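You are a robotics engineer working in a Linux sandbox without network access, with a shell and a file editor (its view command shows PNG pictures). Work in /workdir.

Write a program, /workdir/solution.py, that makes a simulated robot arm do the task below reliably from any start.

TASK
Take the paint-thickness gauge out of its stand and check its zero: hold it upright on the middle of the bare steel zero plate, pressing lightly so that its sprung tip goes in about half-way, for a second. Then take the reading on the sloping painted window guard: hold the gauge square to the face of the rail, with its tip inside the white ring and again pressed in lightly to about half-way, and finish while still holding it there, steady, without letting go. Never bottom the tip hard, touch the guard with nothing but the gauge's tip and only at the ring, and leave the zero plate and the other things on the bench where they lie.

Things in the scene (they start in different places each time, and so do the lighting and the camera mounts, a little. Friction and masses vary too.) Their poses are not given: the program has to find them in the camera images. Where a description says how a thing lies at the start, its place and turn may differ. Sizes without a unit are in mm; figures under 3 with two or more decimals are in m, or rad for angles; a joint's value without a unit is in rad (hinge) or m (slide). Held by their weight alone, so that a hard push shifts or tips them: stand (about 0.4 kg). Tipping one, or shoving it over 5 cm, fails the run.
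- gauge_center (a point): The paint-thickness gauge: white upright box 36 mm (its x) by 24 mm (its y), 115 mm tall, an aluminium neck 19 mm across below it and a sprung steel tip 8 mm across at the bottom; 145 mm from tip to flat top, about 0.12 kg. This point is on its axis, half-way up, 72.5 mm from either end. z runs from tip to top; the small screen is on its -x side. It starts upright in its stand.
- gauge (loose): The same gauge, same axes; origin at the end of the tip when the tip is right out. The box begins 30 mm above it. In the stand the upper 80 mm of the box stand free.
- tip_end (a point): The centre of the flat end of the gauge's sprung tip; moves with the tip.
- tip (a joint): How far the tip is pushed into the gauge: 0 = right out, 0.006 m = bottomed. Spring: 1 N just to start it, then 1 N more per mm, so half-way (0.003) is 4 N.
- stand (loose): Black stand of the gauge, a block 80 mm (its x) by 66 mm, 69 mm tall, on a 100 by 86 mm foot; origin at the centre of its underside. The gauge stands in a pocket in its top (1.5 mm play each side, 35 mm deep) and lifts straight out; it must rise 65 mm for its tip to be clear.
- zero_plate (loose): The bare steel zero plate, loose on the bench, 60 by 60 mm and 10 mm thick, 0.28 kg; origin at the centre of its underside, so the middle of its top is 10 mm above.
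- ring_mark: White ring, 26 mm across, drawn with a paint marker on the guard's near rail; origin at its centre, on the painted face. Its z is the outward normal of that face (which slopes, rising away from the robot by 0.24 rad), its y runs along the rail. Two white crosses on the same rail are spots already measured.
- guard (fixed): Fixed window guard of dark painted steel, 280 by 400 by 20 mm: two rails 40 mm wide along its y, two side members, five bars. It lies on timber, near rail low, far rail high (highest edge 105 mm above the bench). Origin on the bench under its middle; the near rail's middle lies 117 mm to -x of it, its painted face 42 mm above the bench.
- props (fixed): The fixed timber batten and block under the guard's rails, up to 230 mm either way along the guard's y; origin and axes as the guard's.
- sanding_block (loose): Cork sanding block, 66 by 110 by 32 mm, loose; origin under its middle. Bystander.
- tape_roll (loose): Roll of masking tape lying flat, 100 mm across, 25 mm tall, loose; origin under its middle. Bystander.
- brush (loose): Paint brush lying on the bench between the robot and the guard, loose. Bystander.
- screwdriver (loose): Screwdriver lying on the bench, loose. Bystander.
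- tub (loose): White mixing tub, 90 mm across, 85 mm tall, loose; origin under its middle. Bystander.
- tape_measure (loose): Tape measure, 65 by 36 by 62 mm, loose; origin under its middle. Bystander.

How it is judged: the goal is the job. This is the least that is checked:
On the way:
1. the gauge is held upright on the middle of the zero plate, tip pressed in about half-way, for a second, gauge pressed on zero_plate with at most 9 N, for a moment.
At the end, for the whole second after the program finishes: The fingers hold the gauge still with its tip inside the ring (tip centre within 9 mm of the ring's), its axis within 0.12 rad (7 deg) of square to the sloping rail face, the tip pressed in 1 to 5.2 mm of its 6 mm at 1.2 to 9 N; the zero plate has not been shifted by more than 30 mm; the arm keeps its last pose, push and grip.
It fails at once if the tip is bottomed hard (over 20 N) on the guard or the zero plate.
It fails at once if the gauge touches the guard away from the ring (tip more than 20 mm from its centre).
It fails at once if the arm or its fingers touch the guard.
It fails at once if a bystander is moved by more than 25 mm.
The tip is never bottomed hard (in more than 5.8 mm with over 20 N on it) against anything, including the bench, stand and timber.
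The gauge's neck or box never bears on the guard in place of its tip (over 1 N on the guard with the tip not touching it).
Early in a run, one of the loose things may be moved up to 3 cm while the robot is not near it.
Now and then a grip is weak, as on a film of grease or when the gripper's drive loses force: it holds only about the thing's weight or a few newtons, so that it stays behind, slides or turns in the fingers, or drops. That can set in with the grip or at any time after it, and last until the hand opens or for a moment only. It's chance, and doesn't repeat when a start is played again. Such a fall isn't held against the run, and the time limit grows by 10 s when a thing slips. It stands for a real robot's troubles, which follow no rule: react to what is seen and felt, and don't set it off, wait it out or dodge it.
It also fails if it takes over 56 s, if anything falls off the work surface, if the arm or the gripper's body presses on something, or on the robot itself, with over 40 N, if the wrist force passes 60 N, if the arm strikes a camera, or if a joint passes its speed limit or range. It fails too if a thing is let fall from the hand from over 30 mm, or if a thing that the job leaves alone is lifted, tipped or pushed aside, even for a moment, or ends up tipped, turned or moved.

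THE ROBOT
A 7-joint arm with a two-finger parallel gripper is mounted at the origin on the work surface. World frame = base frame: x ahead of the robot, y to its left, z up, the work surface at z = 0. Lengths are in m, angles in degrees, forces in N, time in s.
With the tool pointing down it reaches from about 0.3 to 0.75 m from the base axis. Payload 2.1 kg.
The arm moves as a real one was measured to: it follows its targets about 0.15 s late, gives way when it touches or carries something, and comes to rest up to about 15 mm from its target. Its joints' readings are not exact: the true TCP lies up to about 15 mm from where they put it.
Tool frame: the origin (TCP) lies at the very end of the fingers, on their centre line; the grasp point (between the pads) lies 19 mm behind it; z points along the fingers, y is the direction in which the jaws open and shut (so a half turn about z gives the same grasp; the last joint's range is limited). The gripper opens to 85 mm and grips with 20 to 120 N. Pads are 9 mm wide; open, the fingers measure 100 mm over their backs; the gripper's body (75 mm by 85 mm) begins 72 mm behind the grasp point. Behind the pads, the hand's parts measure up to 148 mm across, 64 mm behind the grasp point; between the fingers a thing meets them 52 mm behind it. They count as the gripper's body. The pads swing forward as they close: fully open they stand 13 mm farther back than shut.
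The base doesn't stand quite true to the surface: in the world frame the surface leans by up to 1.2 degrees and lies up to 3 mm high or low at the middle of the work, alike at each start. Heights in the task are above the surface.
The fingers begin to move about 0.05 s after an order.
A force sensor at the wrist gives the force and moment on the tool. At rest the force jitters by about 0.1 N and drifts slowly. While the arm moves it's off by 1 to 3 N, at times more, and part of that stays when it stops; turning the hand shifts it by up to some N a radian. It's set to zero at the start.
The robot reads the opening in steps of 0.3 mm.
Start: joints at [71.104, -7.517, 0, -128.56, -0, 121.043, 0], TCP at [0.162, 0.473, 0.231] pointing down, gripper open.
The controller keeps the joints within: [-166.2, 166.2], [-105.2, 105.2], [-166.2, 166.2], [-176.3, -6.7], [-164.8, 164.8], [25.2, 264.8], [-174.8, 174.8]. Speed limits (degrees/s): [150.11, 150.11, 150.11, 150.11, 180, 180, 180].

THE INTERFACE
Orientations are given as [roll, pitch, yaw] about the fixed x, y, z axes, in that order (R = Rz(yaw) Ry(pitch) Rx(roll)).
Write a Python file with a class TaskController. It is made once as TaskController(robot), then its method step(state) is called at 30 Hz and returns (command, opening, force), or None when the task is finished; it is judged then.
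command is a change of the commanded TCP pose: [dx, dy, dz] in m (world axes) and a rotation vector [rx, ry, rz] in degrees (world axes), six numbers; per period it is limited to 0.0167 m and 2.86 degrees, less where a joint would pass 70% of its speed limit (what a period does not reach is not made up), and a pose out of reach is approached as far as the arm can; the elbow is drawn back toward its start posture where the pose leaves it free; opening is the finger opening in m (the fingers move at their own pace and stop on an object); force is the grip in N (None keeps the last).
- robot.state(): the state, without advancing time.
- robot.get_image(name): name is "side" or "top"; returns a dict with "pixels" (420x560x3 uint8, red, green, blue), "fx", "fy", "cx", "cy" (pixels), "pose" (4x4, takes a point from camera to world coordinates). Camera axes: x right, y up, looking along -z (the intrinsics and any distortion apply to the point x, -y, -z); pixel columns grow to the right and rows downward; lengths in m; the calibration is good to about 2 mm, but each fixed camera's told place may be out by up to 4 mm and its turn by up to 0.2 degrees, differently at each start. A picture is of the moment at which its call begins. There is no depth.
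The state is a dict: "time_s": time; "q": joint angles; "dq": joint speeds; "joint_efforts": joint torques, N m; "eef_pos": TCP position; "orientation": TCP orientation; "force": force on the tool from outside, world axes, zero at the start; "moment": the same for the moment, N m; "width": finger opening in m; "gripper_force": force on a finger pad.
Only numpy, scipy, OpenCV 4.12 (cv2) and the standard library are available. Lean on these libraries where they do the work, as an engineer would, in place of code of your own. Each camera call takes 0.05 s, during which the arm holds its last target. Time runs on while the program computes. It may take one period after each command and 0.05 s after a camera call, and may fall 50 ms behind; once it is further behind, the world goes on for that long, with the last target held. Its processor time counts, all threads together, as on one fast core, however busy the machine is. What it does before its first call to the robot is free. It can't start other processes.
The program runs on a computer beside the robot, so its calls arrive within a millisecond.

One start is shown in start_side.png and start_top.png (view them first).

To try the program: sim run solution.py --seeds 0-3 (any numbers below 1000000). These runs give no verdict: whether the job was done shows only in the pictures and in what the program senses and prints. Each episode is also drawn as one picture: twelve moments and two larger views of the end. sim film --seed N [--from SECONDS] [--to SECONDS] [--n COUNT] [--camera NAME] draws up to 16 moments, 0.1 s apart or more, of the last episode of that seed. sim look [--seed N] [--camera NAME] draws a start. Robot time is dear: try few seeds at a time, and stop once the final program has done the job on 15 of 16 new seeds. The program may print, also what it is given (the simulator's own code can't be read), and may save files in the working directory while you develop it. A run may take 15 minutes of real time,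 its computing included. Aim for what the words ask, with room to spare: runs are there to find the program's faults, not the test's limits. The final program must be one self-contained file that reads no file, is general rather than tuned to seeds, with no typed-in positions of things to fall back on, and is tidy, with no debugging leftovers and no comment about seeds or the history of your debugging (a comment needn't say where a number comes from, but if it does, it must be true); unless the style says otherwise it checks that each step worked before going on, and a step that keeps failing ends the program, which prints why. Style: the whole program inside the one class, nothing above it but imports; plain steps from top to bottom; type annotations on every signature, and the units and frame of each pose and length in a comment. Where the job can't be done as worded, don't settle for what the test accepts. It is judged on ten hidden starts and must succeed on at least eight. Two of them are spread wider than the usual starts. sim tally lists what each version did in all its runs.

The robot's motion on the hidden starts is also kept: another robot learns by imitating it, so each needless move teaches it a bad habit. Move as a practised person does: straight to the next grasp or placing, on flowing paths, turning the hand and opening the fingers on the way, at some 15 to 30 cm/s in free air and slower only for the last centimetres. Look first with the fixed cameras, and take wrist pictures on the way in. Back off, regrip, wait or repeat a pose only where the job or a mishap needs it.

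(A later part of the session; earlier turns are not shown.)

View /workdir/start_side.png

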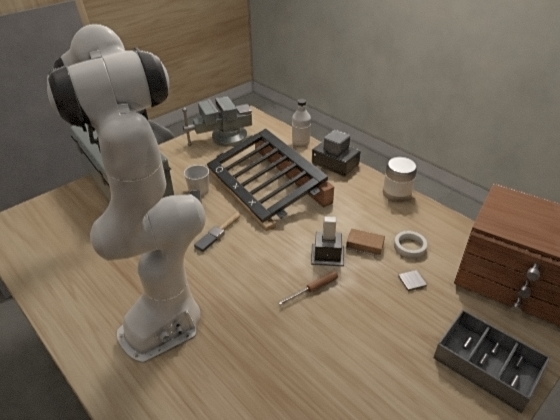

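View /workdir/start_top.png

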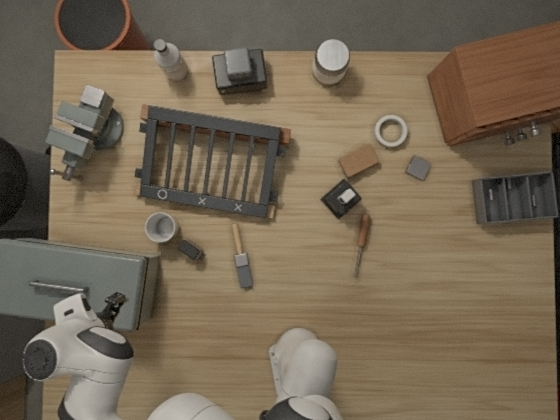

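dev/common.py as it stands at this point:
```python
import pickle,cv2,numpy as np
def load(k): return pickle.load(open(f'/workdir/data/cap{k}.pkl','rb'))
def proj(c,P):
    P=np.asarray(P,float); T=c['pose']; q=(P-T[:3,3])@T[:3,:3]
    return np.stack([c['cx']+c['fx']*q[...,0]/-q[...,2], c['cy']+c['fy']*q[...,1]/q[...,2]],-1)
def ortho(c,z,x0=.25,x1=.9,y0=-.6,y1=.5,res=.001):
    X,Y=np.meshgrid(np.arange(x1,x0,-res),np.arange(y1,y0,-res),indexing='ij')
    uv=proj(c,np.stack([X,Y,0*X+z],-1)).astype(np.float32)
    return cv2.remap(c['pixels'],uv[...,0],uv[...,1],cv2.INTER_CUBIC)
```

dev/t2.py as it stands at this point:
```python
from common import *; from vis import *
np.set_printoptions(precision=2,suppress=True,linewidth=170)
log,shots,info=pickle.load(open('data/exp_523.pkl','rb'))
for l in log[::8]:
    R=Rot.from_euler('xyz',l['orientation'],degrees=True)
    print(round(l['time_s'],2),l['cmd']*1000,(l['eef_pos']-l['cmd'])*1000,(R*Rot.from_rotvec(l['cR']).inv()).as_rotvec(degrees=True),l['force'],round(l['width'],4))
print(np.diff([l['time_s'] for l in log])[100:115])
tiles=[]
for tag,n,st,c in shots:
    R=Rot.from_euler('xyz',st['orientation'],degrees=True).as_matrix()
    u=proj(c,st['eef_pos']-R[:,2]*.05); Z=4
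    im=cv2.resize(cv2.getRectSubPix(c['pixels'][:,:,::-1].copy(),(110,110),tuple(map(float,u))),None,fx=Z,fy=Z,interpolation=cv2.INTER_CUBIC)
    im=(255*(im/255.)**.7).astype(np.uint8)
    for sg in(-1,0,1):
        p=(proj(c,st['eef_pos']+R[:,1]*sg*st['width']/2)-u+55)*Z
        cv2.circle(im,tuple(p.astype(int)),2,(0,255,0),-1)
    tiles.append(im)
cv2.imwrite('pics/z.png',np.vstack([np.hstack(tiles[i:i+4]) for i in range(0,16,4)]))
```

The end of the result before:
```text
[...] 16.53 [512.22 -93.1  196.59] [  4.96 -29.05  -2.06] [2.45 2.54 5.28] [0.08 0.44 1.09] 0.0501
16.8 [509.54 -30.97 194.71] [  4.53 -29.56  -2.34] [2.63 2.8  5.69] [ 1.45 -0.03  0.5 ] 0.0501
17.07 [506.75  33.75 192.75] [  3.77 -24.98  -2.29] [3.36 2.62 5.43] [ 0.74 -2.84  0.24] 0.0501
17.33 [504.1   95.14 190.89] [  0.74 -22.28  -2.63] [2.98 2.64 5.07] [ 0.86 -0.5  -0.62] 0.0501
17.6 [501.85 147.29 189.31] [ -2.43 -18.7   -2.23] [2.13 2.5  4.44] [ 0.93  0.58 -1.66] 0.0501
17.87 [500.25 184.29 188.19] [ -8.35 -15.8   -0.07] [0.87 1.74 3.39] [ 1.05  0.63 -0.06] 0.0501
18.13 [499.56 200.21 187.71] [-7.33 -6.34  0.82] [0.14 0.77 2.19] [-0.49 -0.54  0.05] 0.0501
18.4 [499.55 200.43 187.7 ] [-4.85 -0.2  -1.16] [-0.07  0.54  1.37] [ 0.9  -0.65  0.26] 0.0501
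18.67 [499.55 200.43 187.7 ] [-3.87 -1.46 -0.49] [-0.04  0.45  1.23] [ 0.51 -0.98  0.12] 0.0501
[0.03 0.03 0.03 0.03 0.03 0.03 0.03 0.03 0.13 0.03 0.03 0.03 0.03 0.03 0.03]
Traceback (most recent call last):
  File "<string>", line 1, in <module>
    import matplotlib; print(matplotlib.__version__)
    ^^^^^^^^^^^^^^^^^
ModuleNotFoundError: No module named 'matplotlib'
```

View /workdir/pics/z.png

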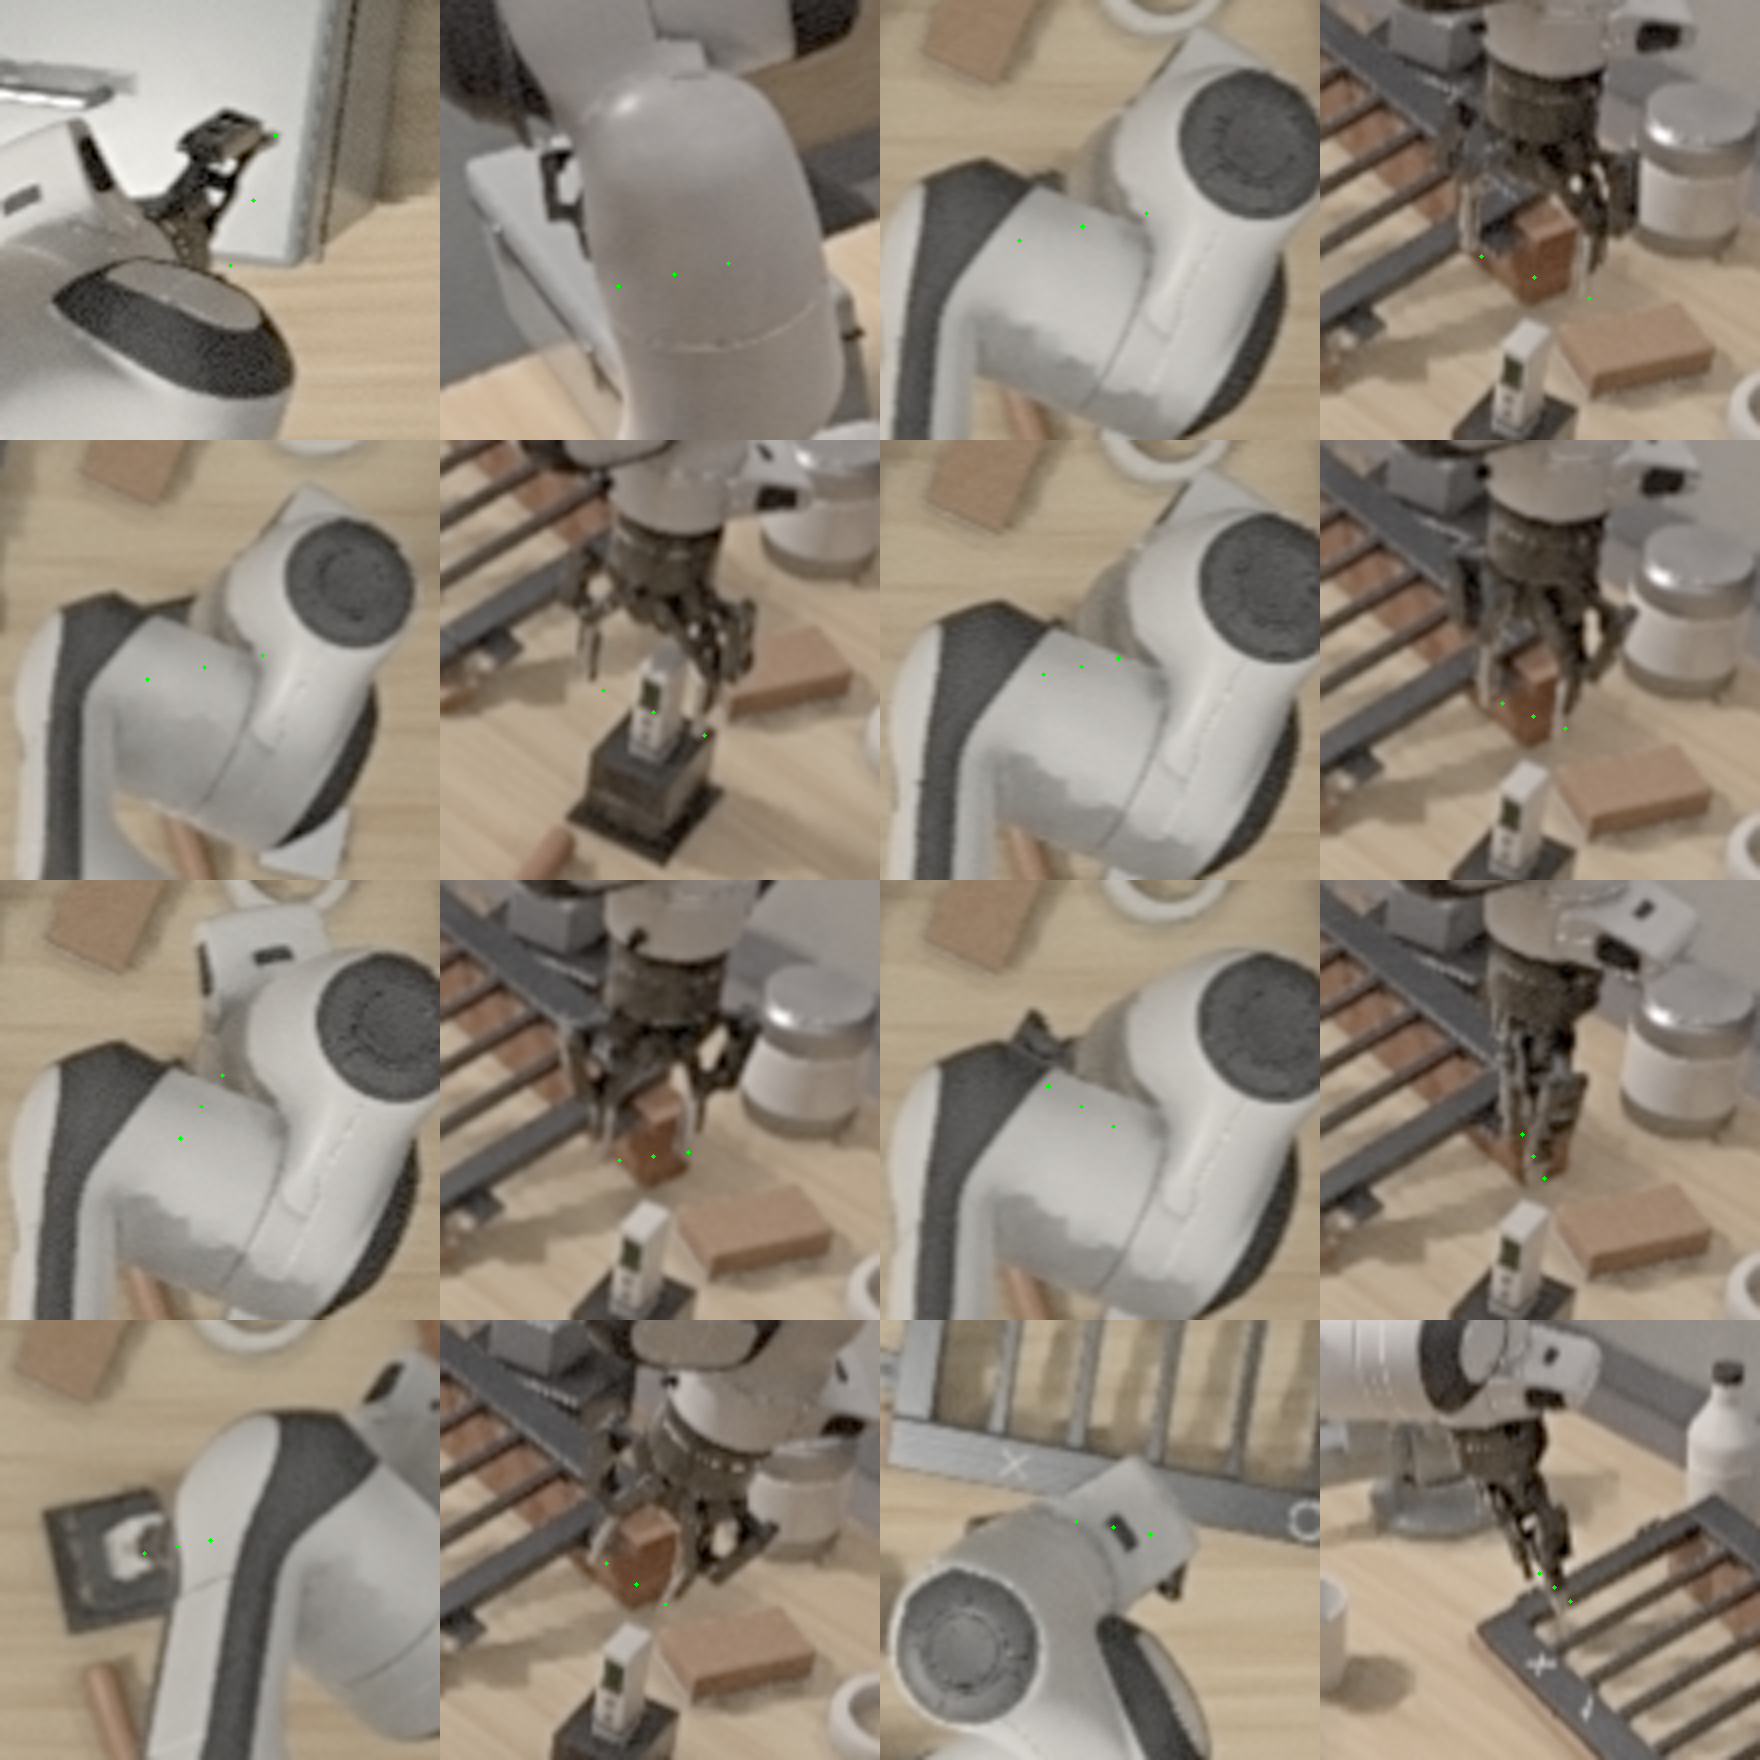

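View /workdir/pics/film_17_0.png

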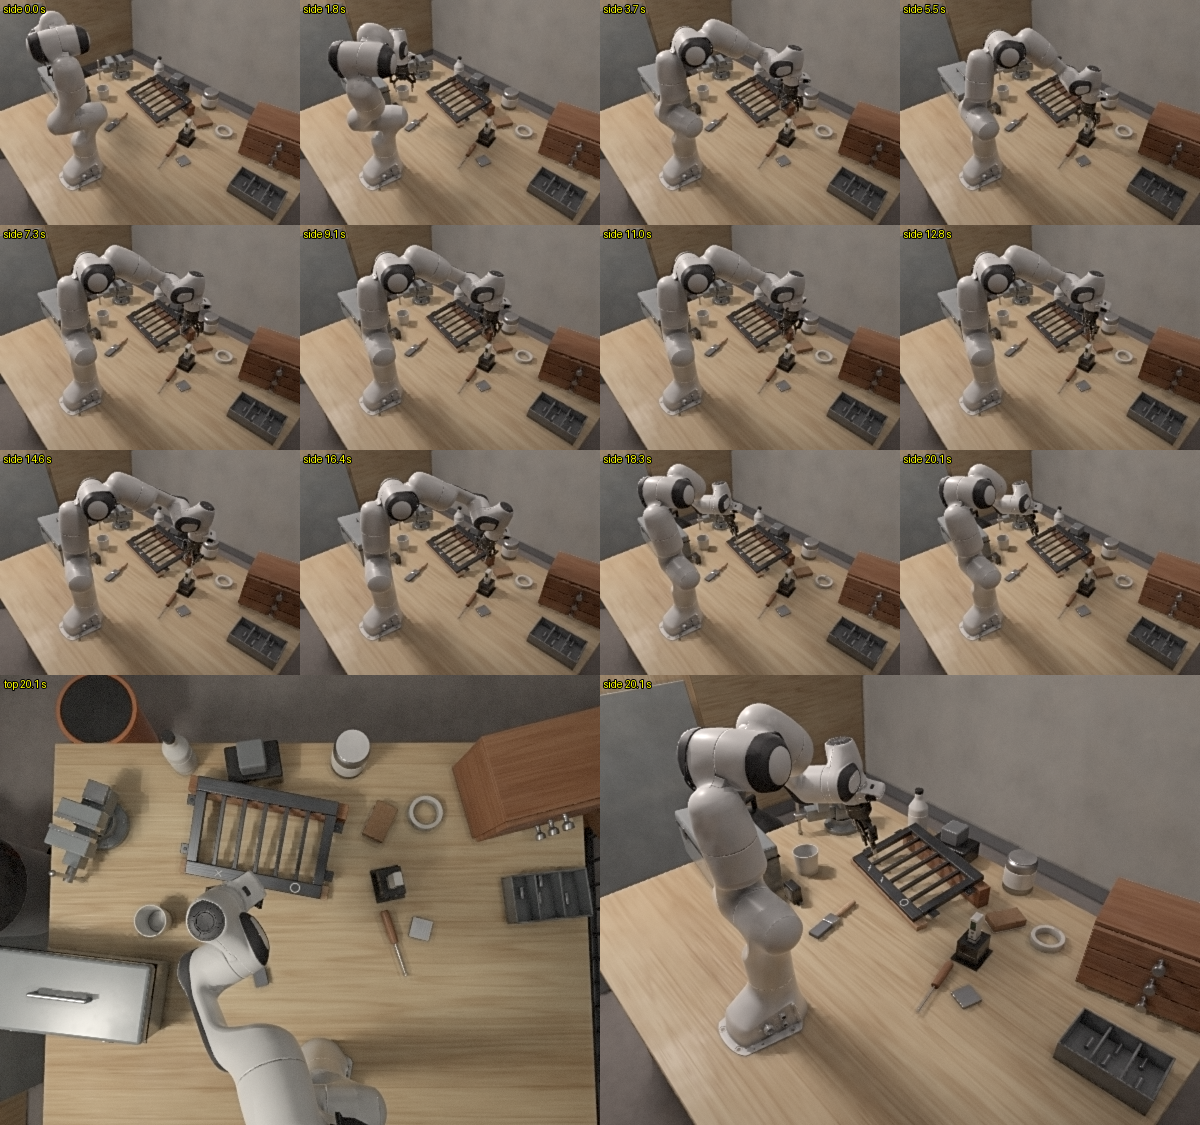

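```bash
cd /workdir; cat >> dev/common.py <<'E'
from scipy.spatial.transform import Rotation as Rot
DH=[(0,.333,0),(0,0,-1),(0,.316,1),(.0825,0,1),(-.0825,.384,-1),(0,0,1),(.088,0,1)]
def fk(q):
    T=np.eye(4);out=[]
    for (a,d,s),t in zip(DH,np.radians(q)):
        ca=1-abs(s);c,n=np.cos(t),np.sin(t)
        T=T@np.array([[c,-n,0,a],[n*ca,c*ca,-s,-s*d],[n*s,c*s,ca,ca*d],[0,0,0,1]]);out.append(T)
    return out
def jac(q,p):
    F=fk(q);return np.array([np.r_[np.cross(T[:3,2],p-T[:3,3]),T[:3,2]] for T in F]).T
def tool(st):
    T=np.eye(4);T[:3,:3]=Rot.from_euler('xyz',st['orientation'],degrees=True).as_matrix();T[:3,3]=st['eef_pos'];return T
E
cat > dev/t3.py <<'E'
from common import *
np.set_printoptions(precision=4,suppress=True,linewidth=170)
log,shots,info=pickle.load(open('data/exp_523.pkl','rb'))
for l in log[::200]: print(np.linalg.inv(fk(l['q'])[-1])@tool(l),l['q'])
A=[];b=[]
for l in log[5:]:
    J=jac(l['q'],l['eef_pos']);dq=np.radians(l['dq'])
    e=np.r_[l['cmd']-l['eef_pos'],(Rot.from_rotvec(l['cR'])*Rot.from_matrix(tool(l)[:3,:3]).inv()).as_rotvec()]
    if (abs(dq)>.01).sum()<5: continue
    W=np.array([1,1,1,.3,.3,.3])[:,None]
    A.append(W*np.hstack([J*dq,J*np.tanh(dq/.01)]));b.append(W[:,0]*e)
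x,*_=np.linalg.lstsq(np.vstack(A),np.hstack(b));print(x[:7],np.degrees(x[7:]),np.std(np.vstack(A)@x-np.hstack(b)))
tiles=[]
for tag,n,st,c in shots:
    T=fk(st['q'])[-1];a=np.linspace(0,6.28,30)
    P=np.c_[.035*np.cos(a),.035*np.sin(a),0*a-.08]@T[:3,:3].T+T[:3,3]
    u=proj(c,P.mean(0)); Z=6
    im=cv2.resize(cv2.getRectSubPix(c['pixels'][:,:,::-1].copy(),(70,70),tuple(map(float,u))),None,fx=Z,fy=Z,interpolation=cv2.INTER_CUBIC)
    for p in (proj(c,P)-u+35)*Z: cv2.circle(im,tuple(p.astype(int)),1,(0,255,0),-1)
    tiles.append(im)
cv2.imwrite('pics/z.png',np.vstack([np.hstack(tiles[i:i+4]) for i in range(0,16,4)]))
E
python3 dev/t3.py
```

View /workdir/pics/z.png

```text
[[ 1.      0.     -0.     -0.    ]
 [-0.      1.     -0.     -0.    ]
 [ 0.      0.      1.      0.2984]
 [ 0.      0.      0.      1.    ]] [  71.104    -7.5295    0.0002 -128.6315   -0.      121.0394    0.0002]
[[ 1.     -0.      0.      0.    ]
 [ 0.      1.     -0.     -0.    ]
 [-0.      0.      1.      0.2984]
 [ 0.      0.      0.      1.    ]] [ -12.3741    4.3424   -9.4276 -120.2636    1.9684  125.5487  -35.0585]
[[ 1.     -0.      0.     -0.    ]
 [ 0.      1.     -0.     -0.    ]
 [-0.      0.      1.      0.2984]
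 [ 0.      0.      0.      1.    ]] [ -22.1103    4.25     -2.2593 -119.8691    6.2422  123.8285   -8.1218]
[0.1425 0.2222 0.1607 0.1988 0.166  0.2134 0.1855] [-0.1901 -0.3674 -0.2915 -0.1651  0.8523  0.4488  0.2779] 0.0036068872430829214
```

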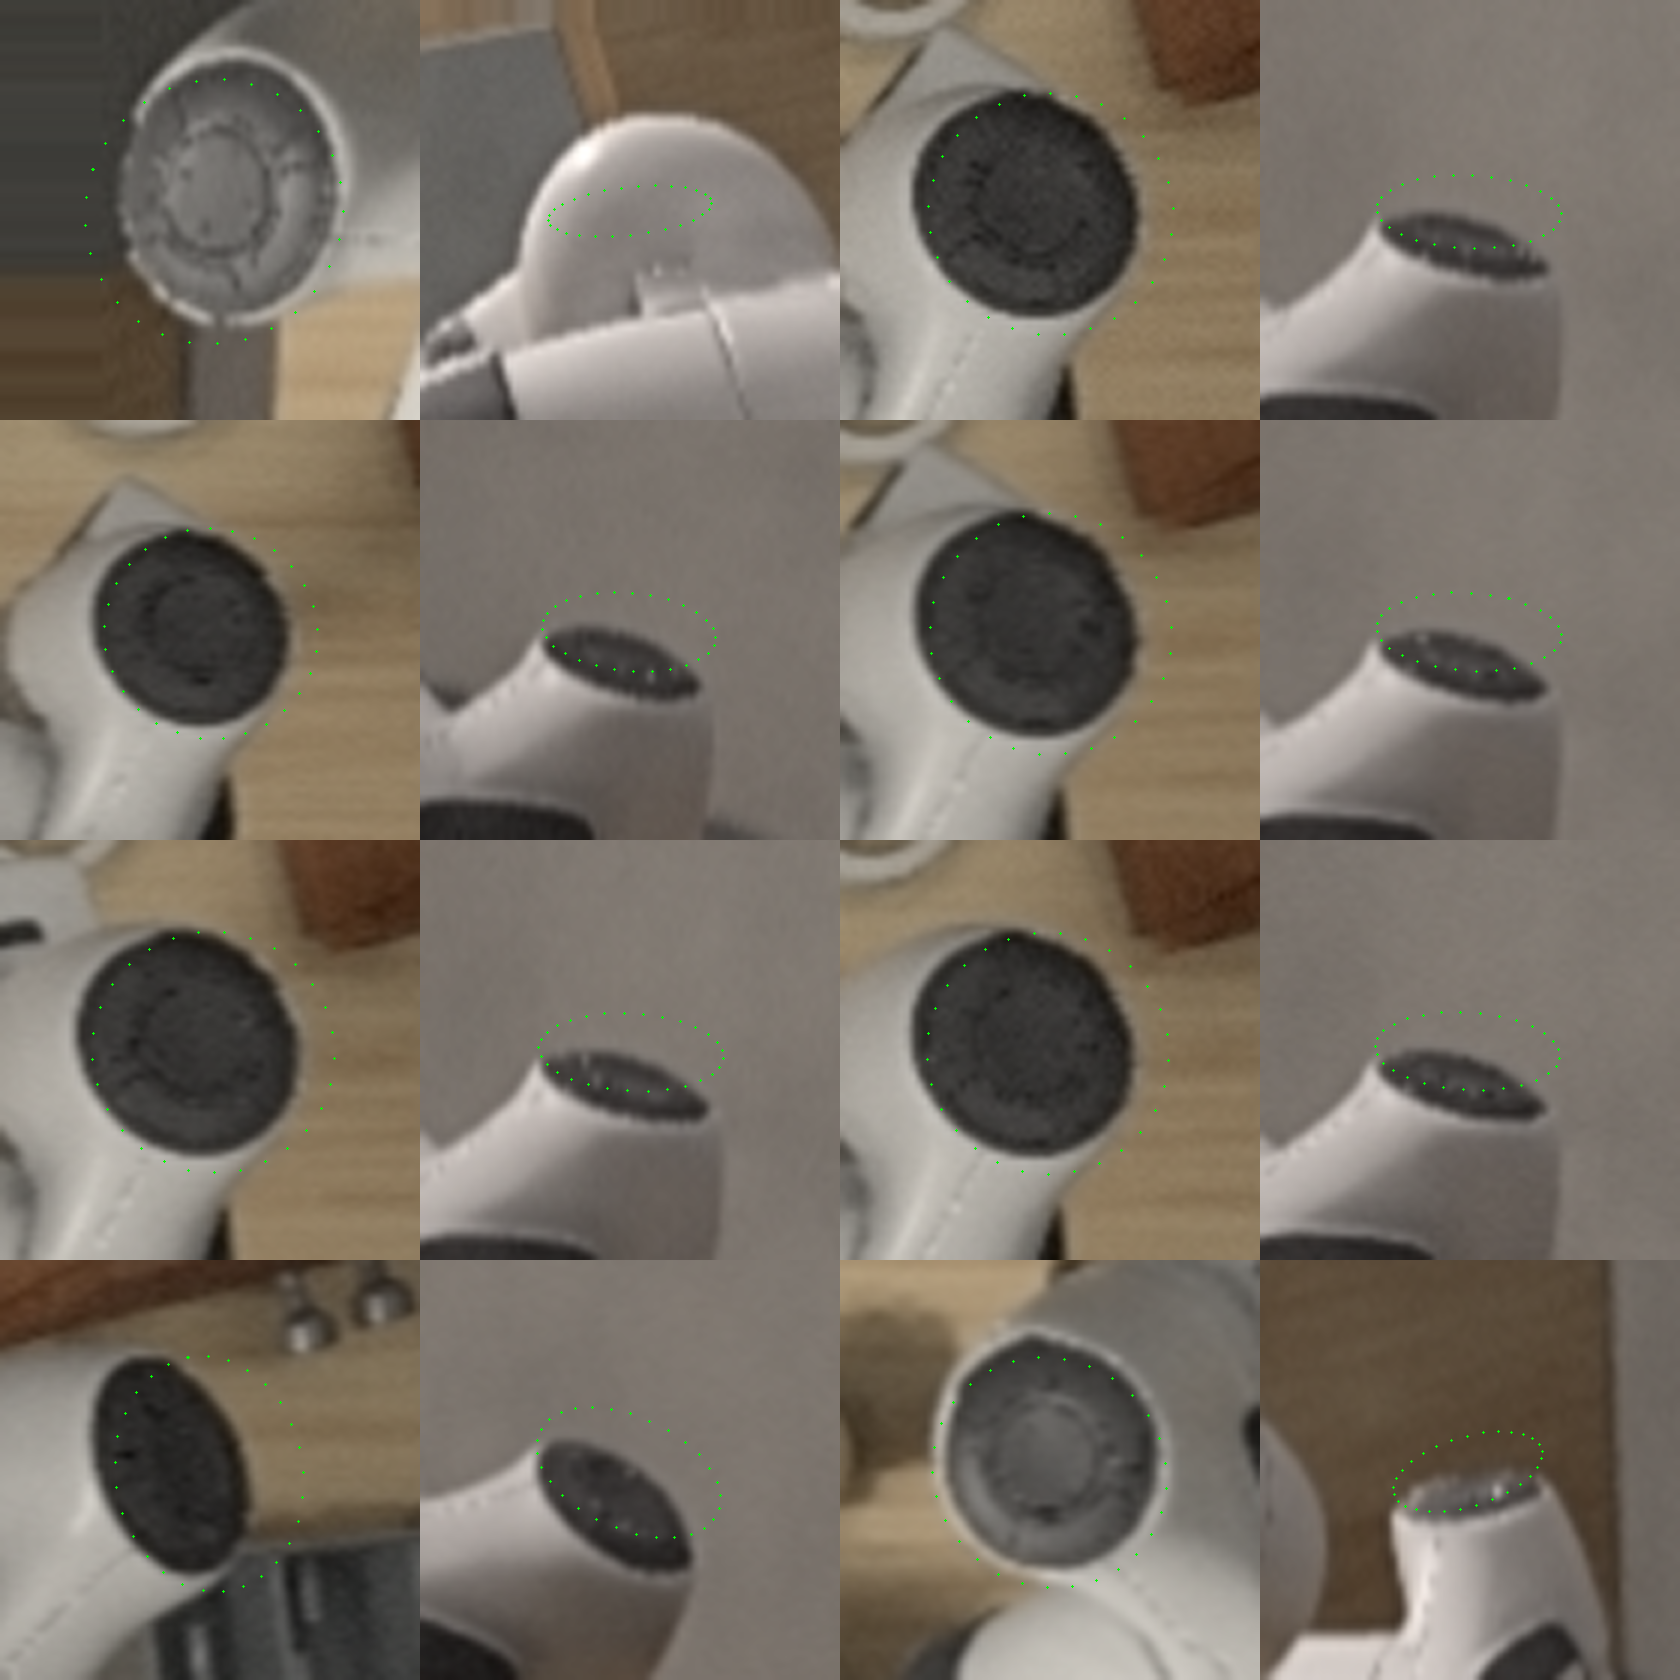

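```bash
cd /workdir; cat > dev/t3.py <<'E'
from common import *
log,shots,info=pickle.load(open('data/exp_523.pkl','rb'))
tiles=[]
for tag,n,st,c in [shots[i] for i in(3,5,9,11,13,15)]:
    T=fk(st['q'])[-1];a=np.linspace(0,6.28,40)
    u=proj(c,T[:3,3]+T[:3,2]*.19); Z=9
    im=cv2.resize(cv2.getRectSubPix(c['pixels'][:,:,::-1].copy(),(66,96),tuple(map(float,u))),None,fx=Z,fy=Z,interpolation=cv2.INTER_CUBIC)
    im=(255*(im/255.)**.7).astype(np.uint8)
    for z,col in((.107,(0,255,0)),(.15,(0,0,255)),(.2,(255,0,0))):
        P=np.c_[.0375*np.cos(a),.0375*np.sin(a),0*a+z]@T[:3,:3].T+T[:3,3]
        for p in (proj(c,P)-u+[33,48])*Z: cv2.circle(im,tuple(p.astype(int)),1,col,-1)
    tiles.append(im)
cv2.imwrite('pics/z.png',np.vstack([np.hstack(tiles[i:i+3]) for i in range(0,6,3)]))
E
python3 dev/t3.py
```

View /workdir/pics/z.png

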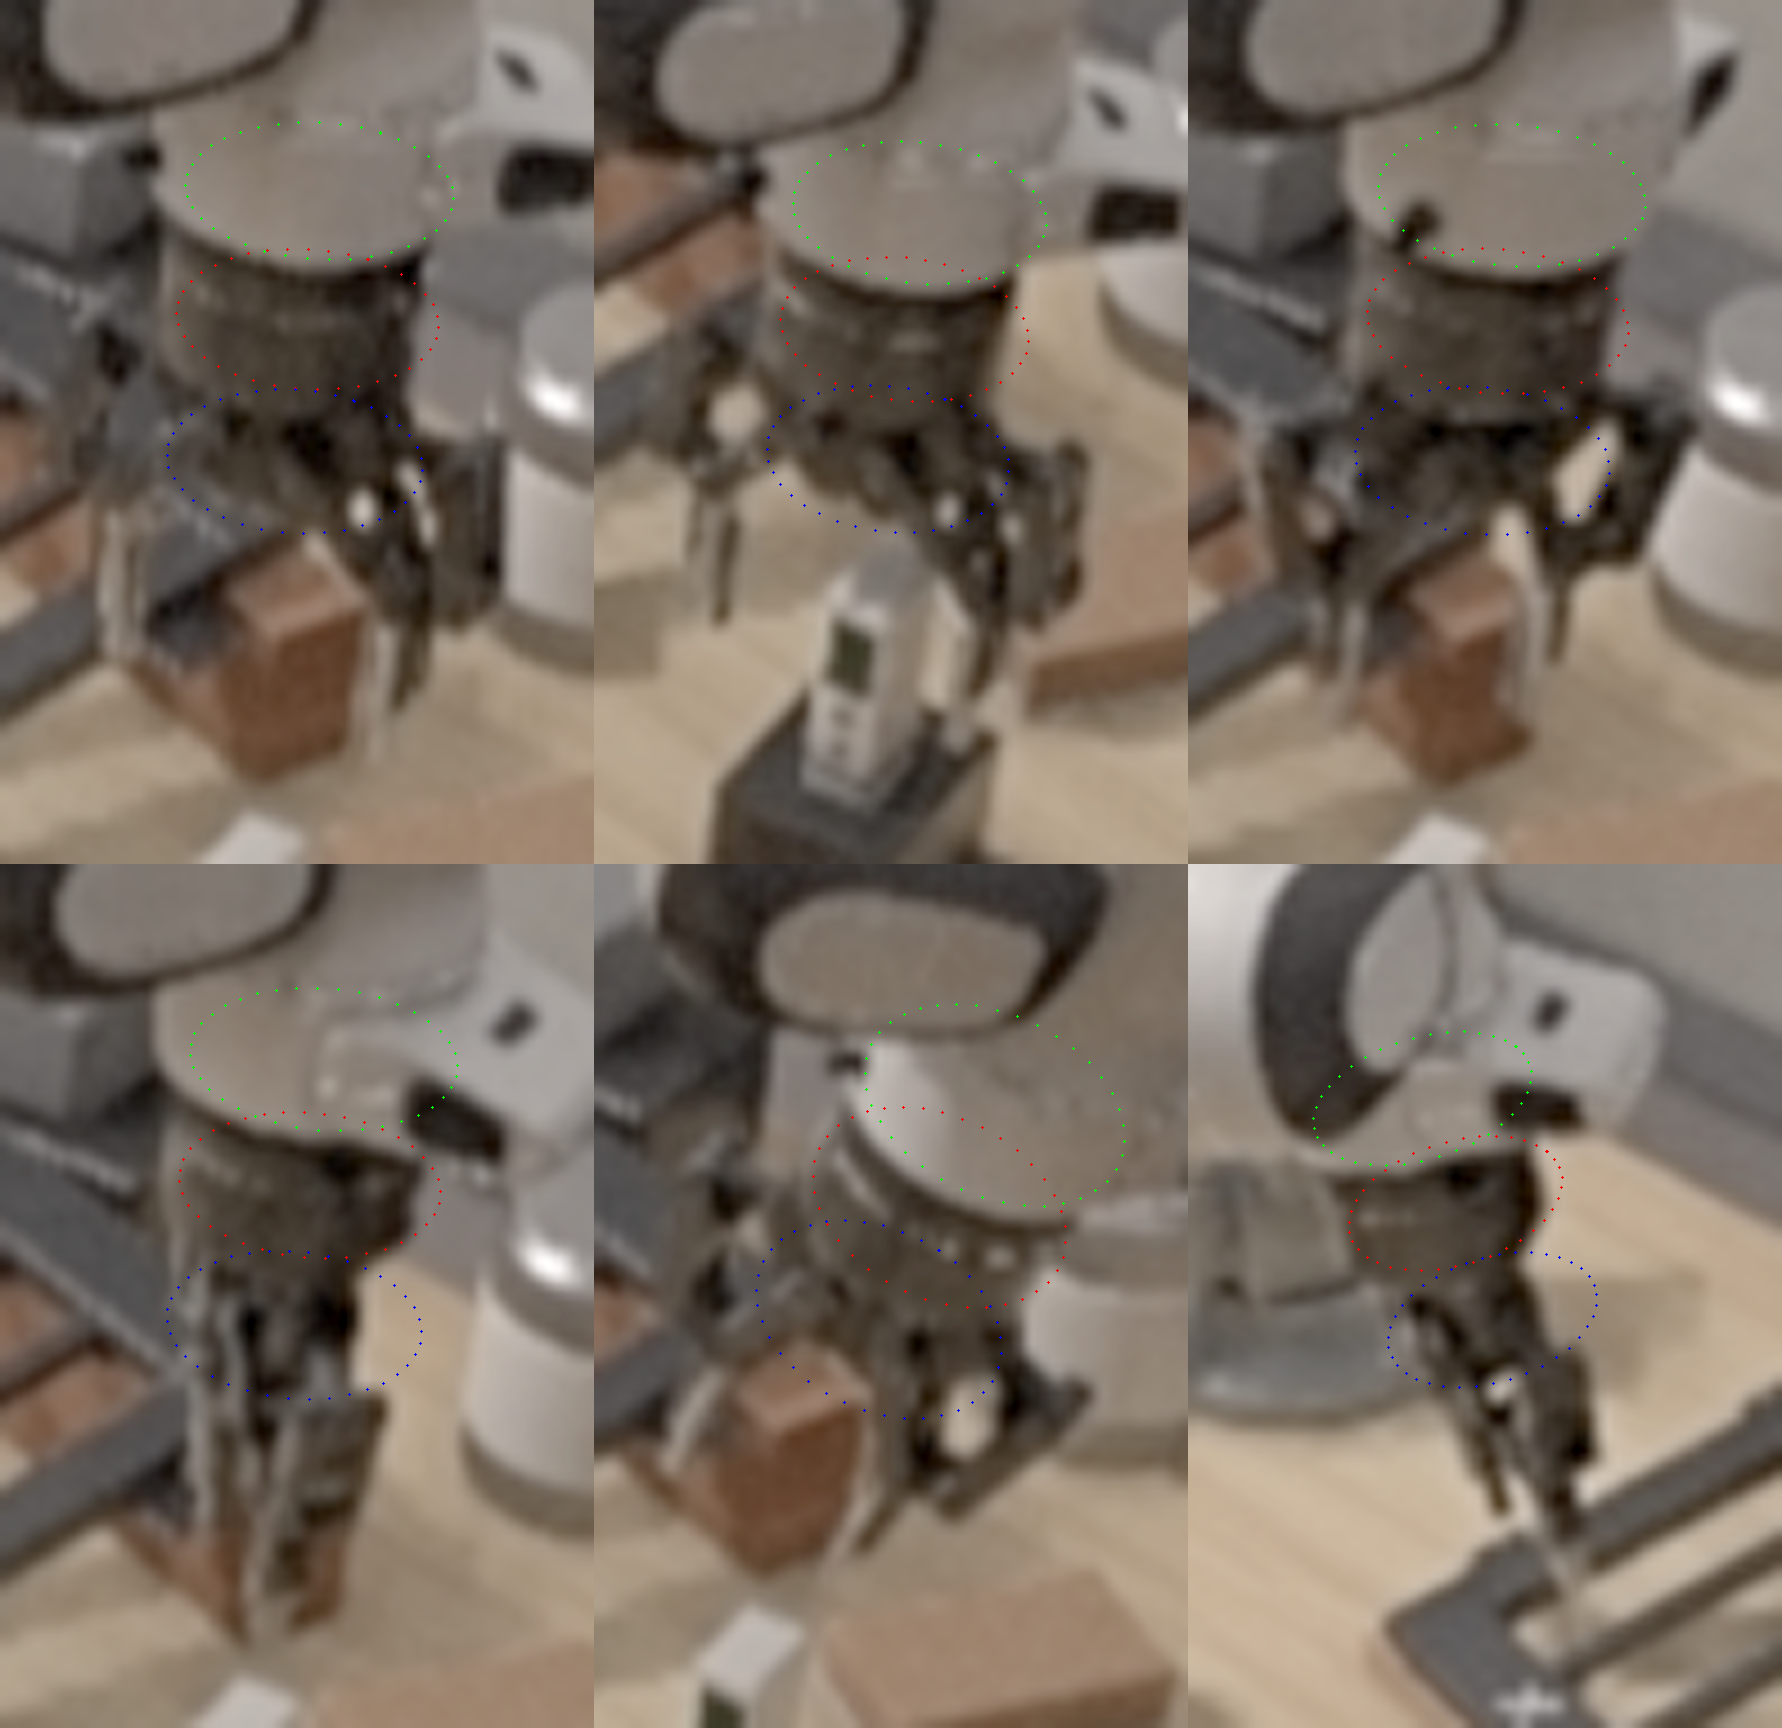

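```bash
cd /workdir; cat dev/vis.py > dev/exp2.py; cat >> dev/exp2.py <<'E'
import pickle,os
class TaskController(V):
    def __init__(s,robot):
        s.r=robot; s.log=[]; s.shots=[]; s.open=.085; s.force=40; s.g=s.run(); s.st=robot.state()
        s.p=np.array(s.st['eef_pos']); s.R=Rot.from_euler('xyz',s.st['orientation'],degrees=True)
        s.cp,s.cR=s.p,s.R; s.lp,s.lR=s.p,s.R; s.b=np.zeros(6); s.t=0
    def step(s,st):
        s.st=st; s.log.append(dict(st,cmd=s.cp.copy(),cR=s.cR.as_rotvec(),ref=s.p.copy(),rR=s.R.as_rotvec()))
        dt=min(st['time_s']-s.t,.15); s.t=st['time_s']
        a=1-np.exp(-dt/.17); s.lp=s.lp+a*(s.p-s.lp); s.lR=Rot.from_rotvec(a*(s.R*s.lR.inv()).as_rotvec())*s.lR
        e=np.r_[s.lp-st['eef_pos'],(s.lR*Rot.from_euler('xyz',st['orientation'],degrees=True).inv()).as_rotvec()]
        s.log[-1]['e']=e
        s.b+=6*dt*e
        try: s.p,s.R=next(s.g)
        except StopIteration:
            pickle.dump((s.log,s.shots,s.info),open(f'data/cal_{len([f for f in os.listdir("data") if f[:3]=="cal"])}.pkl','wb')); return None
        u=s.b+1.0*e
        c=np.r_[s.p+u[:3]-s.cp,(Rot.from_rotvec(u[3:])*s.R*s.cR.inv()).as_rotvec(degrees=True)]
        c/=max(1,np.linalg.norm(c[:3])/.0165,np.linalg.norm(c[3:])/2.8)
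        s.cp=s.cp+c[:3]; s.cR=Rot.from_rotvec(c[3:],degrees=True)*s.cR
        return c,s.open,s.force
    def shot(s,tag):
        for n in('top','side'):
            st=s.r.state(); s.shots.append((tag,n,st,s.r.get_image(n))); yield s.p,s.R
    def move(s,p,R,T):
        p0,R0=s.p,s.R; n=int(T*30)
        for i in range(1,n+1):
            u=i/n;u=u*u*(3-2*u)
            yield p0+(p-p0)*u,Rot.from_rotvec((R*R0.inv()).as_rotvec()*u)*R0
    def wait(s,T):
        for i in range(int(T*30)): yield s.p,s.R
    def run(s):
        top,side=s.r.get_image('top'),s.r.get_image('side'); s.shots=[('start','top',s.st,top),('start','side',s.st,side)]
        top,side=s.prep(top),s.prep(side)
        s.info=dict(stand=s.stand(top,side),plate=s.plate(top,side),guard=s.guard(top,side))
        T=s.info['stand'][0]; yaw=np.arctan2(T[1,0],T[0,0]); g=(T[:3,3]+s.info['stand'][1][:3,3])/2
        R=Rot.from_euler('xyz',[np.pi,0,yaw])
        G=s.info['guard'][0]
        yield from s.move(G[:3,3]+G[:3,2]*.12,Rot.from_matrix(G[:3,:3])*Rot.from_euler('x',np.pi),2.); yield from s.wait(.4); yield from s.shot('ring')
        yield from s.move(np.array([.45,0,.25]),R,1.3); yield from s.shot('mid')
        yield from s.move(g+[0,0,.2],R,1.5);  yield from s.shot('above')
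        yield from s.move(g+[0,0,.1],R,1.); yield from s.wait(.7); yield from s.shot('around')
        yield from s.move(g+[0,0,.22],R,.8); yield from s.shot('up')
        yield from s.move(s.info['plate'][0][:3,3]+[0,0,.2],Rot.from_euler('x',np.pi),1.3); yield from s.wait(.7); yield from s.shot('plate')
E
sim run dev/exp2.py --seeds 1-2 | grep -v drawn; cat > dev/t2.py <<'E'
from common import *
np.set_printoptions(precision=1,suppress=True,linewidth=170)
log,shots,info=pickle.load(open('data/cal_0.pkl','rb'))
for l in log[::4]:
    print(round(l['time_s'],2),l['ref']*1000,(l['eef_pos']-l['ref'])*1000,l['e'][:3]*1000,np.degrees(l['e'][3:]),(l['cmd']-l['ref'])*1000,l['force'])
E
python3 dev/t2.py
```

```text
seed 1: ran (12.37 s, 0.28 s of it while the program computed)
  peaks (forces smoothed over 0.04 s; joint_speed as a share of its limit): {'wrist_N': 11.49, 'joint_speed': 0.6}
seed 2: ran (12.37 s, 0.28 s of it while the program computed)
  peaks (forces smoothed over 0.04 s; joint_speed as a share of its limit): {'wrist_N': 13.77, 'joint_speed': 0.62}
2 run
0.0 [161.8 472.6 230.8] [0. 0. 0.] [0. 0. 0.] [0. 0. 0.] [0. 0. 0.] [0. 0. 0.]
0.51 [165.4 469.6 229.9] [-3.6  2.9  0.9] [ 1.1 -0.9 -0.3] [ 0.  -0.  -0.2] [ 0.9 -0.7 -0.2] [0.  0.3 0.3]
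0.64 [175.7 461.5 227.3] [-11.6   9.1   2.3] [ 3.8 -2.8 -0.3] [ 0.3 -0.3 -0.9] [ 5.4 -4.2 -1. ] [-1.2  0.6 -0.2]
0.78 [191.5 448.8 223.3] [-14.7  11.9   0.9] [ 1.  -1.   2.6] [ 1.1 -0.9 -0.6] [ 7.4 -5.2  1.9] [-0.6  1.6 -2.3]
0.91 [212.  432.5 218.2] [-13.6  15.1   1.4] [-5.7  0.2  3.5] [ 0.8 -0.6 -0. ] [-1.3 -3.6  6.6] [ 0.6  1.5 -1.6]
1.04 [236.  413.3 212.1] [-24.1  19.3   6.9] [ 0.1 -0.2 -0.8] [ 0.1 -0.1 -0.2] [-2.9 -3.9  4.9] [-0.9 -0.1  1.9]
1.18 [262.5 392.1 205.4] [-34.1  20.4  10.5] [ 6.5  1.7 -3.6] [-0.1  0.1 -0.4] [ 9.1 -2.8 -0.9] [-4.6 -0.2 -1.6]
1.31 [290.6 369.7 198.3] [-26.   18.4   7.2] [-4.3  5.7  0.4] [-0.3  0.1  0.2] [ 4.3  3.7 -0.3] [-0.7  0.4  2.2]
1.44 [319.1 346.9 191.1] [-24.7  20.5   5.4] [-7.   4.9  2.6] [-0.3 -0.2  0.3] [-9.1 10.3  4.6] [ 4.2 -0.6 -1.4]
1.57 [347.2 324.5 184. ] [-38.3  32.    7.4] [ 6.2 -6.4  0.7] [ 0.1 -0.2 -0.3] [0.9 1.  4.8] [-2.1  2.7 -1.3]
1.71 [373.8 303.3 177.3] [-34.7  28.4   8.4] [ 3.5 -3.5 -0.5] [0.2 0.2 0.1] [10.3 -8.1  3.4] [-3.6  1.3 -1.5]
1.84 [397.8 284.2 171.2] [-17.9   7.7   9.4] [-11.2  15.6  -2. ] [-0.5  0.2  1.1] [-7.6 13.7  1.3] [ 2.7 -2.5  3.8]
1.98 [418.2 267.8 166.1] [-26.4  15.5   9.1] [ 0.4  5.2 -2.6] [-0.7  0.   0.1] [-11.2  25.7  -1.7] [ 0.5 -1.9  0.4]
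2.11 [434.1 255.2 162.1] [-40.8  36.9   4.9] [ 19.2 -19.6   0.6] [-0.2  0.1 -0.8] [17.5 -6.  -1. ] [-5.6  5.2 -0.6]
2.24 [444.3 247.  159.5] [-13.5  12.    1.4] [-2.6  0.8  2.7] [0.  0.2 1.4] [ 19.4 -12.2   3.9] [ 2.7  3.4 -2.4]
2.38 [448.  244.1 158.6] [ 17.3 -22.8   2.2] [-26.7  30.2   0.1] [0.3 0.6 2.4] [-24.4  36.6   3. ] [ 5.4 -7.4  0.8]
2.51 [448.  244.1 158.6] [-7.5 17.5  0.1] [  3.2 -14.1   1. ] [ 0.4  0.3 -1.6] [-22.2  26.5   3.1] [-0.2  2.8  1.4]
2.64 [448.  244.1 158.6] [-30.7  46.2  -2.9] [ 28.7 -44.7   3.4] [ 0.  -0.1 -2.4] [ 14.  -28.6   5.5] [-6.3  8.9  0.3]
2.77 [448.  244.1 158.6] [  8.2 -16.   -1. ] [-9.1 16.7  1.2] [ 0.3 -0.1  2.1] [ 19.4 -30.8   9.2] [-1.2  1.2  1.9]
3.01 [448.  242.2 159.3] [ 24.2 -36.1   5.2] [-24.4  37.8  -5.7] [0.3 0.5 0.7] [-14.4  27.5   3.5] [-1.2 -1.9 -0.2]
3.14 [448.1 228.5 164.4] [-10.2  36.2  -2.4] [ 10.  -26.4  -1.2] [-0.4  0.5 -2.4] [-41.4  59.8  -6.1] [-0.3 -0.3  0.8]
3.27 [448.3 204.2 173.5] [-44.2  98.5 -17.2] [ 43.9 -78.4   9.7] [-1.   0.4 -2.7] [-14.5  24.5  -7.1] [-7.   9.2 -1.4]
3.41 [448.6 172.3 185.5] [-15.9  77.  -28.7] [ 15.6 -47.6  17.7] [-0.4  0.9  1.1] [ 9.2 -3.  -3.8] [ 0.7  1.8 -0.9]
3.54 [448.9 136.1 199. ] [ 23.8  28.  -27.3] [-24.1   8.2  13.7] [0.1 2.  3.8] [  7.8 -24.2  12.5] [-1.7 -2.9 -3. ]
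3.67 [449.2  98.7 213. ] [ 28.1   3.9 -14.6] [-28.5  36.1  -0.4] [0.7 1.1 2.6] [-39.7  -8.9  34. ] [ 1.  -2.6 -3.5]
3.81 [449.5  63.3 226.3] [-8.4 17.5  9. ] [  8.1  22.8 -24.1] [ 0.2 -2.5 -1.8] [-28.3  17.2   5.7] [ 0.6 -2.8  2.6]
3.94 [449.7  33.  237.6] [-27.6  47.4  10.7] [ 27.3 -10.3 -24.6] [-1.4 -1.2 -2.5] [ 10.3  -1.  -25.5] [-5.4  2.2  1. ]
4.08 [449.9  11.  245.9] [-11.2  35.  -19. ] [10.9 -4.6  7.6] [-1.4  0.5  0.2] [ 25.4 -26.7  -9.7] [-2.9  3.1 -1.7]
4.21 [450.    0.5 249.8] [ 18.5 -10.2 -24.4] [-18.6  30.1  16.9] [0.4 0.4 1.1] [-3.8 14.3 21.9] [ 3.1 -7.2 -3.2]
4.44 [450.   -0.6 249.9] [ 0.1 31.5 21.5] [ -0.2 -25.8 -23.4] [ 1.3 -1.8 -3.1] [-25.6  18.9  -3.7] [-1.2  2.9  3.4]
4.58 [450.2 -13.  248.3] [-21.   45.   10.8] [ 20.9 -34.1 -10.6] [ 0.7 -2.1 -1.9] [ -6.  -25.1 -28.8] [-1.1  6.4  4.2]
4.71 [450.7 -39.3 244.8] [-15.7   9.6 -19.6] [15.4 12.3 22. ] [-1.1 -0.2  2.7] [ 29.  -38.5  -4.8] [ 0.2 -4.6 -3.7]
4.84 [451.3 -76.4 239.9] [  9.1 -10.8 -12. ] [-9.7 44.4 16.2] [-0.8  2.8  2.7] [13.2 30.  22.7] [-0.6 -9.  -3.5]
4.97 [ 452.1 -121.   234. ] [19.9 57.5 24.3] [-20.6 -13.9 -18.6] [ 0.4  1.9 -1.7] [-15.6  36.4  -1.1] [1.4 2.1 7.5]
5.11 [ 453.  -170.   227.5] [ -3.2 106.8  16.7] [  2.3 -56.1 -10.1] [ 0.6 -2.1 -2.1] [-18.3  22.2 -12.3] [0.3 8.2 0.8]
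5.24 [ 453.9 -220.2  220.9] [-23.   82.8  -3. ] [ 22.1 -28.2  10.2] [-0.2 -3.4  1. ] [-7.4  7.7 -9.4] [ 1.1  2.2 -4.3]
5.38 [ 454.7 -268.4  214.5] [-24.4  52.2  -3.2] [23.5  2.9 10.5] [-0.3 -0.6  2.5] [14.9 -5.6  1.3] [-3.1 -3.2 -4.5]
5.51 [ 455.5 -311.5  208.8] [-6.6 41.1 12.9] [ 5.7 10.8 -6.1] [-0.3  3.   1.8] [ 37.3 -23.8   3.6] [-1.6 -0.4  0.8]
5.64 [ 456.1 -346.2  204.2] [18.8 21.6 25.6] [-19.6  23.4 -19.7] [ 0.7  4.8 -0.2] [ 18.9 -34.4 -27.8] [2.  1.  2.7]
5.78 [ 456.5 -369.3  201.1] [13.8 -3.2 -2.5] [-14.4  37.8   7.1] [ 1.2 -0.6 -1.3] [ -6.    7.4 -27.4] [ 0.8 -2.1  1.8]
5.91 [ 456.7 -377.8  200. ] [ -3.5  -0.6 -43.7] [ 3.2 21.1 46.5] [-0.2 -5.5 -0.7] [ 9.6 24.3 33.8] [ -2.4  -0.6 -10.2]
6.14 [ 456.7 -377.8  198.7] [23.7  9.9 44.1] [-23.8  -4.8 -42.4] [ 0.1  3.7 -1.2] [-14.3  10.1  25.1] [3.8 3.8 5.4]
6.28 [ 456.7 -377.8  189.6] [-5.8 10.  62.2] [  5.7  -7.6 -55.4] [-1.8  4.6  0.8] [-25.9   1.3 -29.7] [-2.5 -0.4  9. ]
6.41 [ 456.7 -377.8  174.1] [-35.8  12.1  12. ] [ 35.7 -11.    1.1] [-3.4 -0.3  2.1] [  7.1 -11.1 -65.3] [-4.2  1.1  2. ]
6.54 [ 456.7 -377.8  155. ] [ -9.3   6.8 -34.5] [ 9.3 -6.3 52.5] [-0.  -3.4 -0.4] [ 41.8 -22.9  -5.1] [-3.1  1.9 -5.6]
6.67 [ 456.7 -377.8  135.2] [ 44.8  -8.4 -17.7] [-44.8   8.7  38.3] [ 3.9 -1.7 -2.5] [ -9.5 -15.6  48.5] [ 5.8  1.1 -5.4]
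6.81 [ 456.7 -377.8  117.5] [ 21.1 -32.6  46.5] [-21.1  32.7 -26.2] [ 2.7 -0.2  0.7] [-52.8   9.6  30.7] [ 3.  -0.2  0.2]
6.94 [ 456.7 -377.8  104.9] [-51.2 -24.3  62.4] [ 51.2  24.3 -45.4] [-2.7 -0.5  3. ] [-30.5  35.4 -10.9] [-10.3  -4.6   6.4]
7.08 [ 456.7 -377.8  100. ] [-52.3  27.8  14.5] [ 52.3 -27.8  -4. ] [-5.1 -0.5  0.7] [ 24.6  34.1 -39.2] [-5.3  1.3  1.8]
7.21 [ 456.7 -377.8  100. ] [  6.   54.1 -27.1] [ -6.  -54.1  31.9] [-1.3  0.6 -2.2] [ 58.5 -14.9 -28.6] [-6.1  6.4  1.5]
7.34 [ 456.7 -377.8  100. ] [ 56.3  19.7 -30.9] [-56.3 -19.7  33.1] [ 3.4  2.1 -2.5] [ 23.7 -56.1   4.2] [ 2.2  3.7 -2.4]
7.47 [ 456.7 -377.8  100. ] [ 39.7 -49.8  -8.1] [-39.7  49.8   9.1] [5.3 1.1 0.7] [-32.1 -36.   22.4] [ 4.  -2.5  4.1]
7.61 [ 456.7 -377.8  100. ] [-21.4 -68.7  13.7] [ 21.4  68.7 -13.2] [ 1.  -1.9  3.1] [-37.3  26.9  15.9] [-5.1 -8.1  0.2]
7.74 [ 456.7 -377.8  100. ] [-36.5  -7.8  17.5] [ 36.5   7.8 -17.3] [-3.9 -2.6  1. ] [ 4.7 70.7 -4.4] [-6.3 -6.2  5.9]
7.97 [ 456.7 -377.8  100.6] [ 30.3  92.4 -10.6] [-30.3 -92.4  10.2] [-1.7  1.2 -4.3] [ 22.   24.7 -15.1] [3.1 7.3 0.4]
8.11 [ 456.7 -377.8  113.5] [ 26.5  52.9 -30.4] [-26.5 -52.9  21.6] [ 1.1  2.2 -2.1] [ -2.2 -35.1 -14.7] [ 1.3  5.2 -1. ]
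8.24 [ 456.7 -377.8  138. ] [ -2.9 -28.9 -40.5] [ 2.9 28.9 20.8] [3.5 2.5 1.7] [-26.8 -78.7  -0. ] [-2.  -0.3 -3. ]
8.38 [ 456.7 -377.8  167.5] [-30.5 -82.3 -35.7] [30.5 82.3  8.1] [2.7 1.1 3.9] [-19.  -41.6  18.7] [-4.6 -5.7  1.5]
8.51 [ 456.7 -377.8  195.3] [-17.5 -63.2 -14.8] [ 17.5  63.2 -15. ] [-1.1 -0.7  2.2] [ 2.8 17.2 10.9] [-1.9 -5.8  1.4]
8.64 [ 456.7 -377.8  214.8] [20.8  9.4 -5.4] [-20.8  -9.4 -20. ] [-3.3 -1.6 -1.4] [-9.  44.9  0.3] [ 0.5 -0.   2.1]
8.82 [ 456.7 -377.8  220. ] [ 8.5 44.3 -3.7] [ -8.5 -44.3  -6.9] [ 0.3 -3.2 -1.8] [-38.3 -13.9  -5.4] [ 4.5  5.4 -0.3]
9.01 [ 457.  -373.5  219.7] [-48.5 -31.5  -3.7] [48.2 28.3  0.3] [ 1.9 -1.3  2.3] [  8.7 -21.1   0.1] [-7.5 -3.7 -3. ]
9.14 [ 458.5 -356.1  218.3] [-20.4 -50.5   5.2] [19.3 37.7 -5.8] [0.5 2.6 1.1] [48.9 11.5  0.9] [-6.  -4.3  2. ]
9.28 [ 460.9 -328.5  216.1] [ 43.2 -23.3   6. ] [-45.3  -0.2  -4.9] [-1.1  3.6 -3.2] [21.  34.8 -7.7] [ 2.8 -0.9  3.2]
9.41 [ 463.9 -293.8  213.4] [ 50.5   5.1 -10.8] [-53.3 -37.7  13. ] [-2.5 -1.  -3.7] [-46.   -8.9  -0.7] [ 5.6  8.5 -3.1]
9.54 [ 467.3 -255.4  210.4] [-10.8 -46.7 -12.1] [ 7.4  7.7 15. ] [-0.5 -5.   0. ] [-59.7 -24.2  27. ] [ 2.2  2.5 -3.5]
9.68 [ 470.6 -216.7  207.3] [-59.5 -95.9  22.5] [ 55.9  53.8 -19.3] [ 0.4 -1.1  3.4] [-24.2 -10.2  23.8] [-6.9 -8.9  1.3]
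9.81 [ 473.7 -180.8  204.5] [-36.7 -61.7  42.4] [ 33.1  20.1 -39.2] [0.9 3.4 0.7] [8.3 4.1 3.3] [-0.1 -2.2  7.5]
9.94 [ 476.3 -151.1  202.2] [ -1.8 -14.   21.5] [ -1.4 -23.3 -18.6] [ 1.4  3.6 -2.7] [ 32.6  18.3 -35.1] [-0.   3.9  0.3]
10.07 [ 478.1 -130.8  200.6] [ 17.3   8.4 -21.3] [-19.9 -37.7  23.6] [ 0.2  0.4 -2.1] [ 15.7  -3.  -28.6] [ 1.5  3.9 -0.2]
10.21 [ 478.7 -123.3  200. ] [ 26.3  -2.  -47.7] [-27.8 -15.6  49. ] [-0.9 -2.6  2.2] [-11.1 -18.4  31.3] [ 2.9  2.  -5.4]
10.34 [ 478.7 -123.3  200. ] [ 20.1 -30.3  -3. ] [-20.7  22.3   3.6] [-0.4 -1.1  3.2] [-32.3  23.6  39.9] [ 3.7 -8.8 -2. ]
10.47 [ 478.7 -123.3  200. ] [-5.8 -1.  52.6] [  5.5  -2.6 -52.4] [ 0.2  1.3 -0.2] [-25.2  36.9 -21.6] [ 0.2 -3.4 10. ]
10.61 [ 478.7 -123.3  200. ] [-31.2  43.5  14.2] [ 31.  -45.2 -14.1] [ 0.5  0.1 -2.7] [  3.9  -4.4 -58.4] [-2.   7.2  0.7]
10.74 [ 478.7 -123.3  200. ] [-17.2  19.7 -44. ] [ 17.1 -20.5  44.1] [-0.2 -0.2 -0.2] [ 33.4 -46.8 -24. ] [-3.6  4.8 -6.7]
10.88 [ 478.7 -123.3  200. ] [ 27.7 -44.3 -42.2] [-27.7  44.   42.2] [-0.2  1.2  3.2] [ 23.7 -26.8  32.8] [-0.2 -5.4 -3.6]
```

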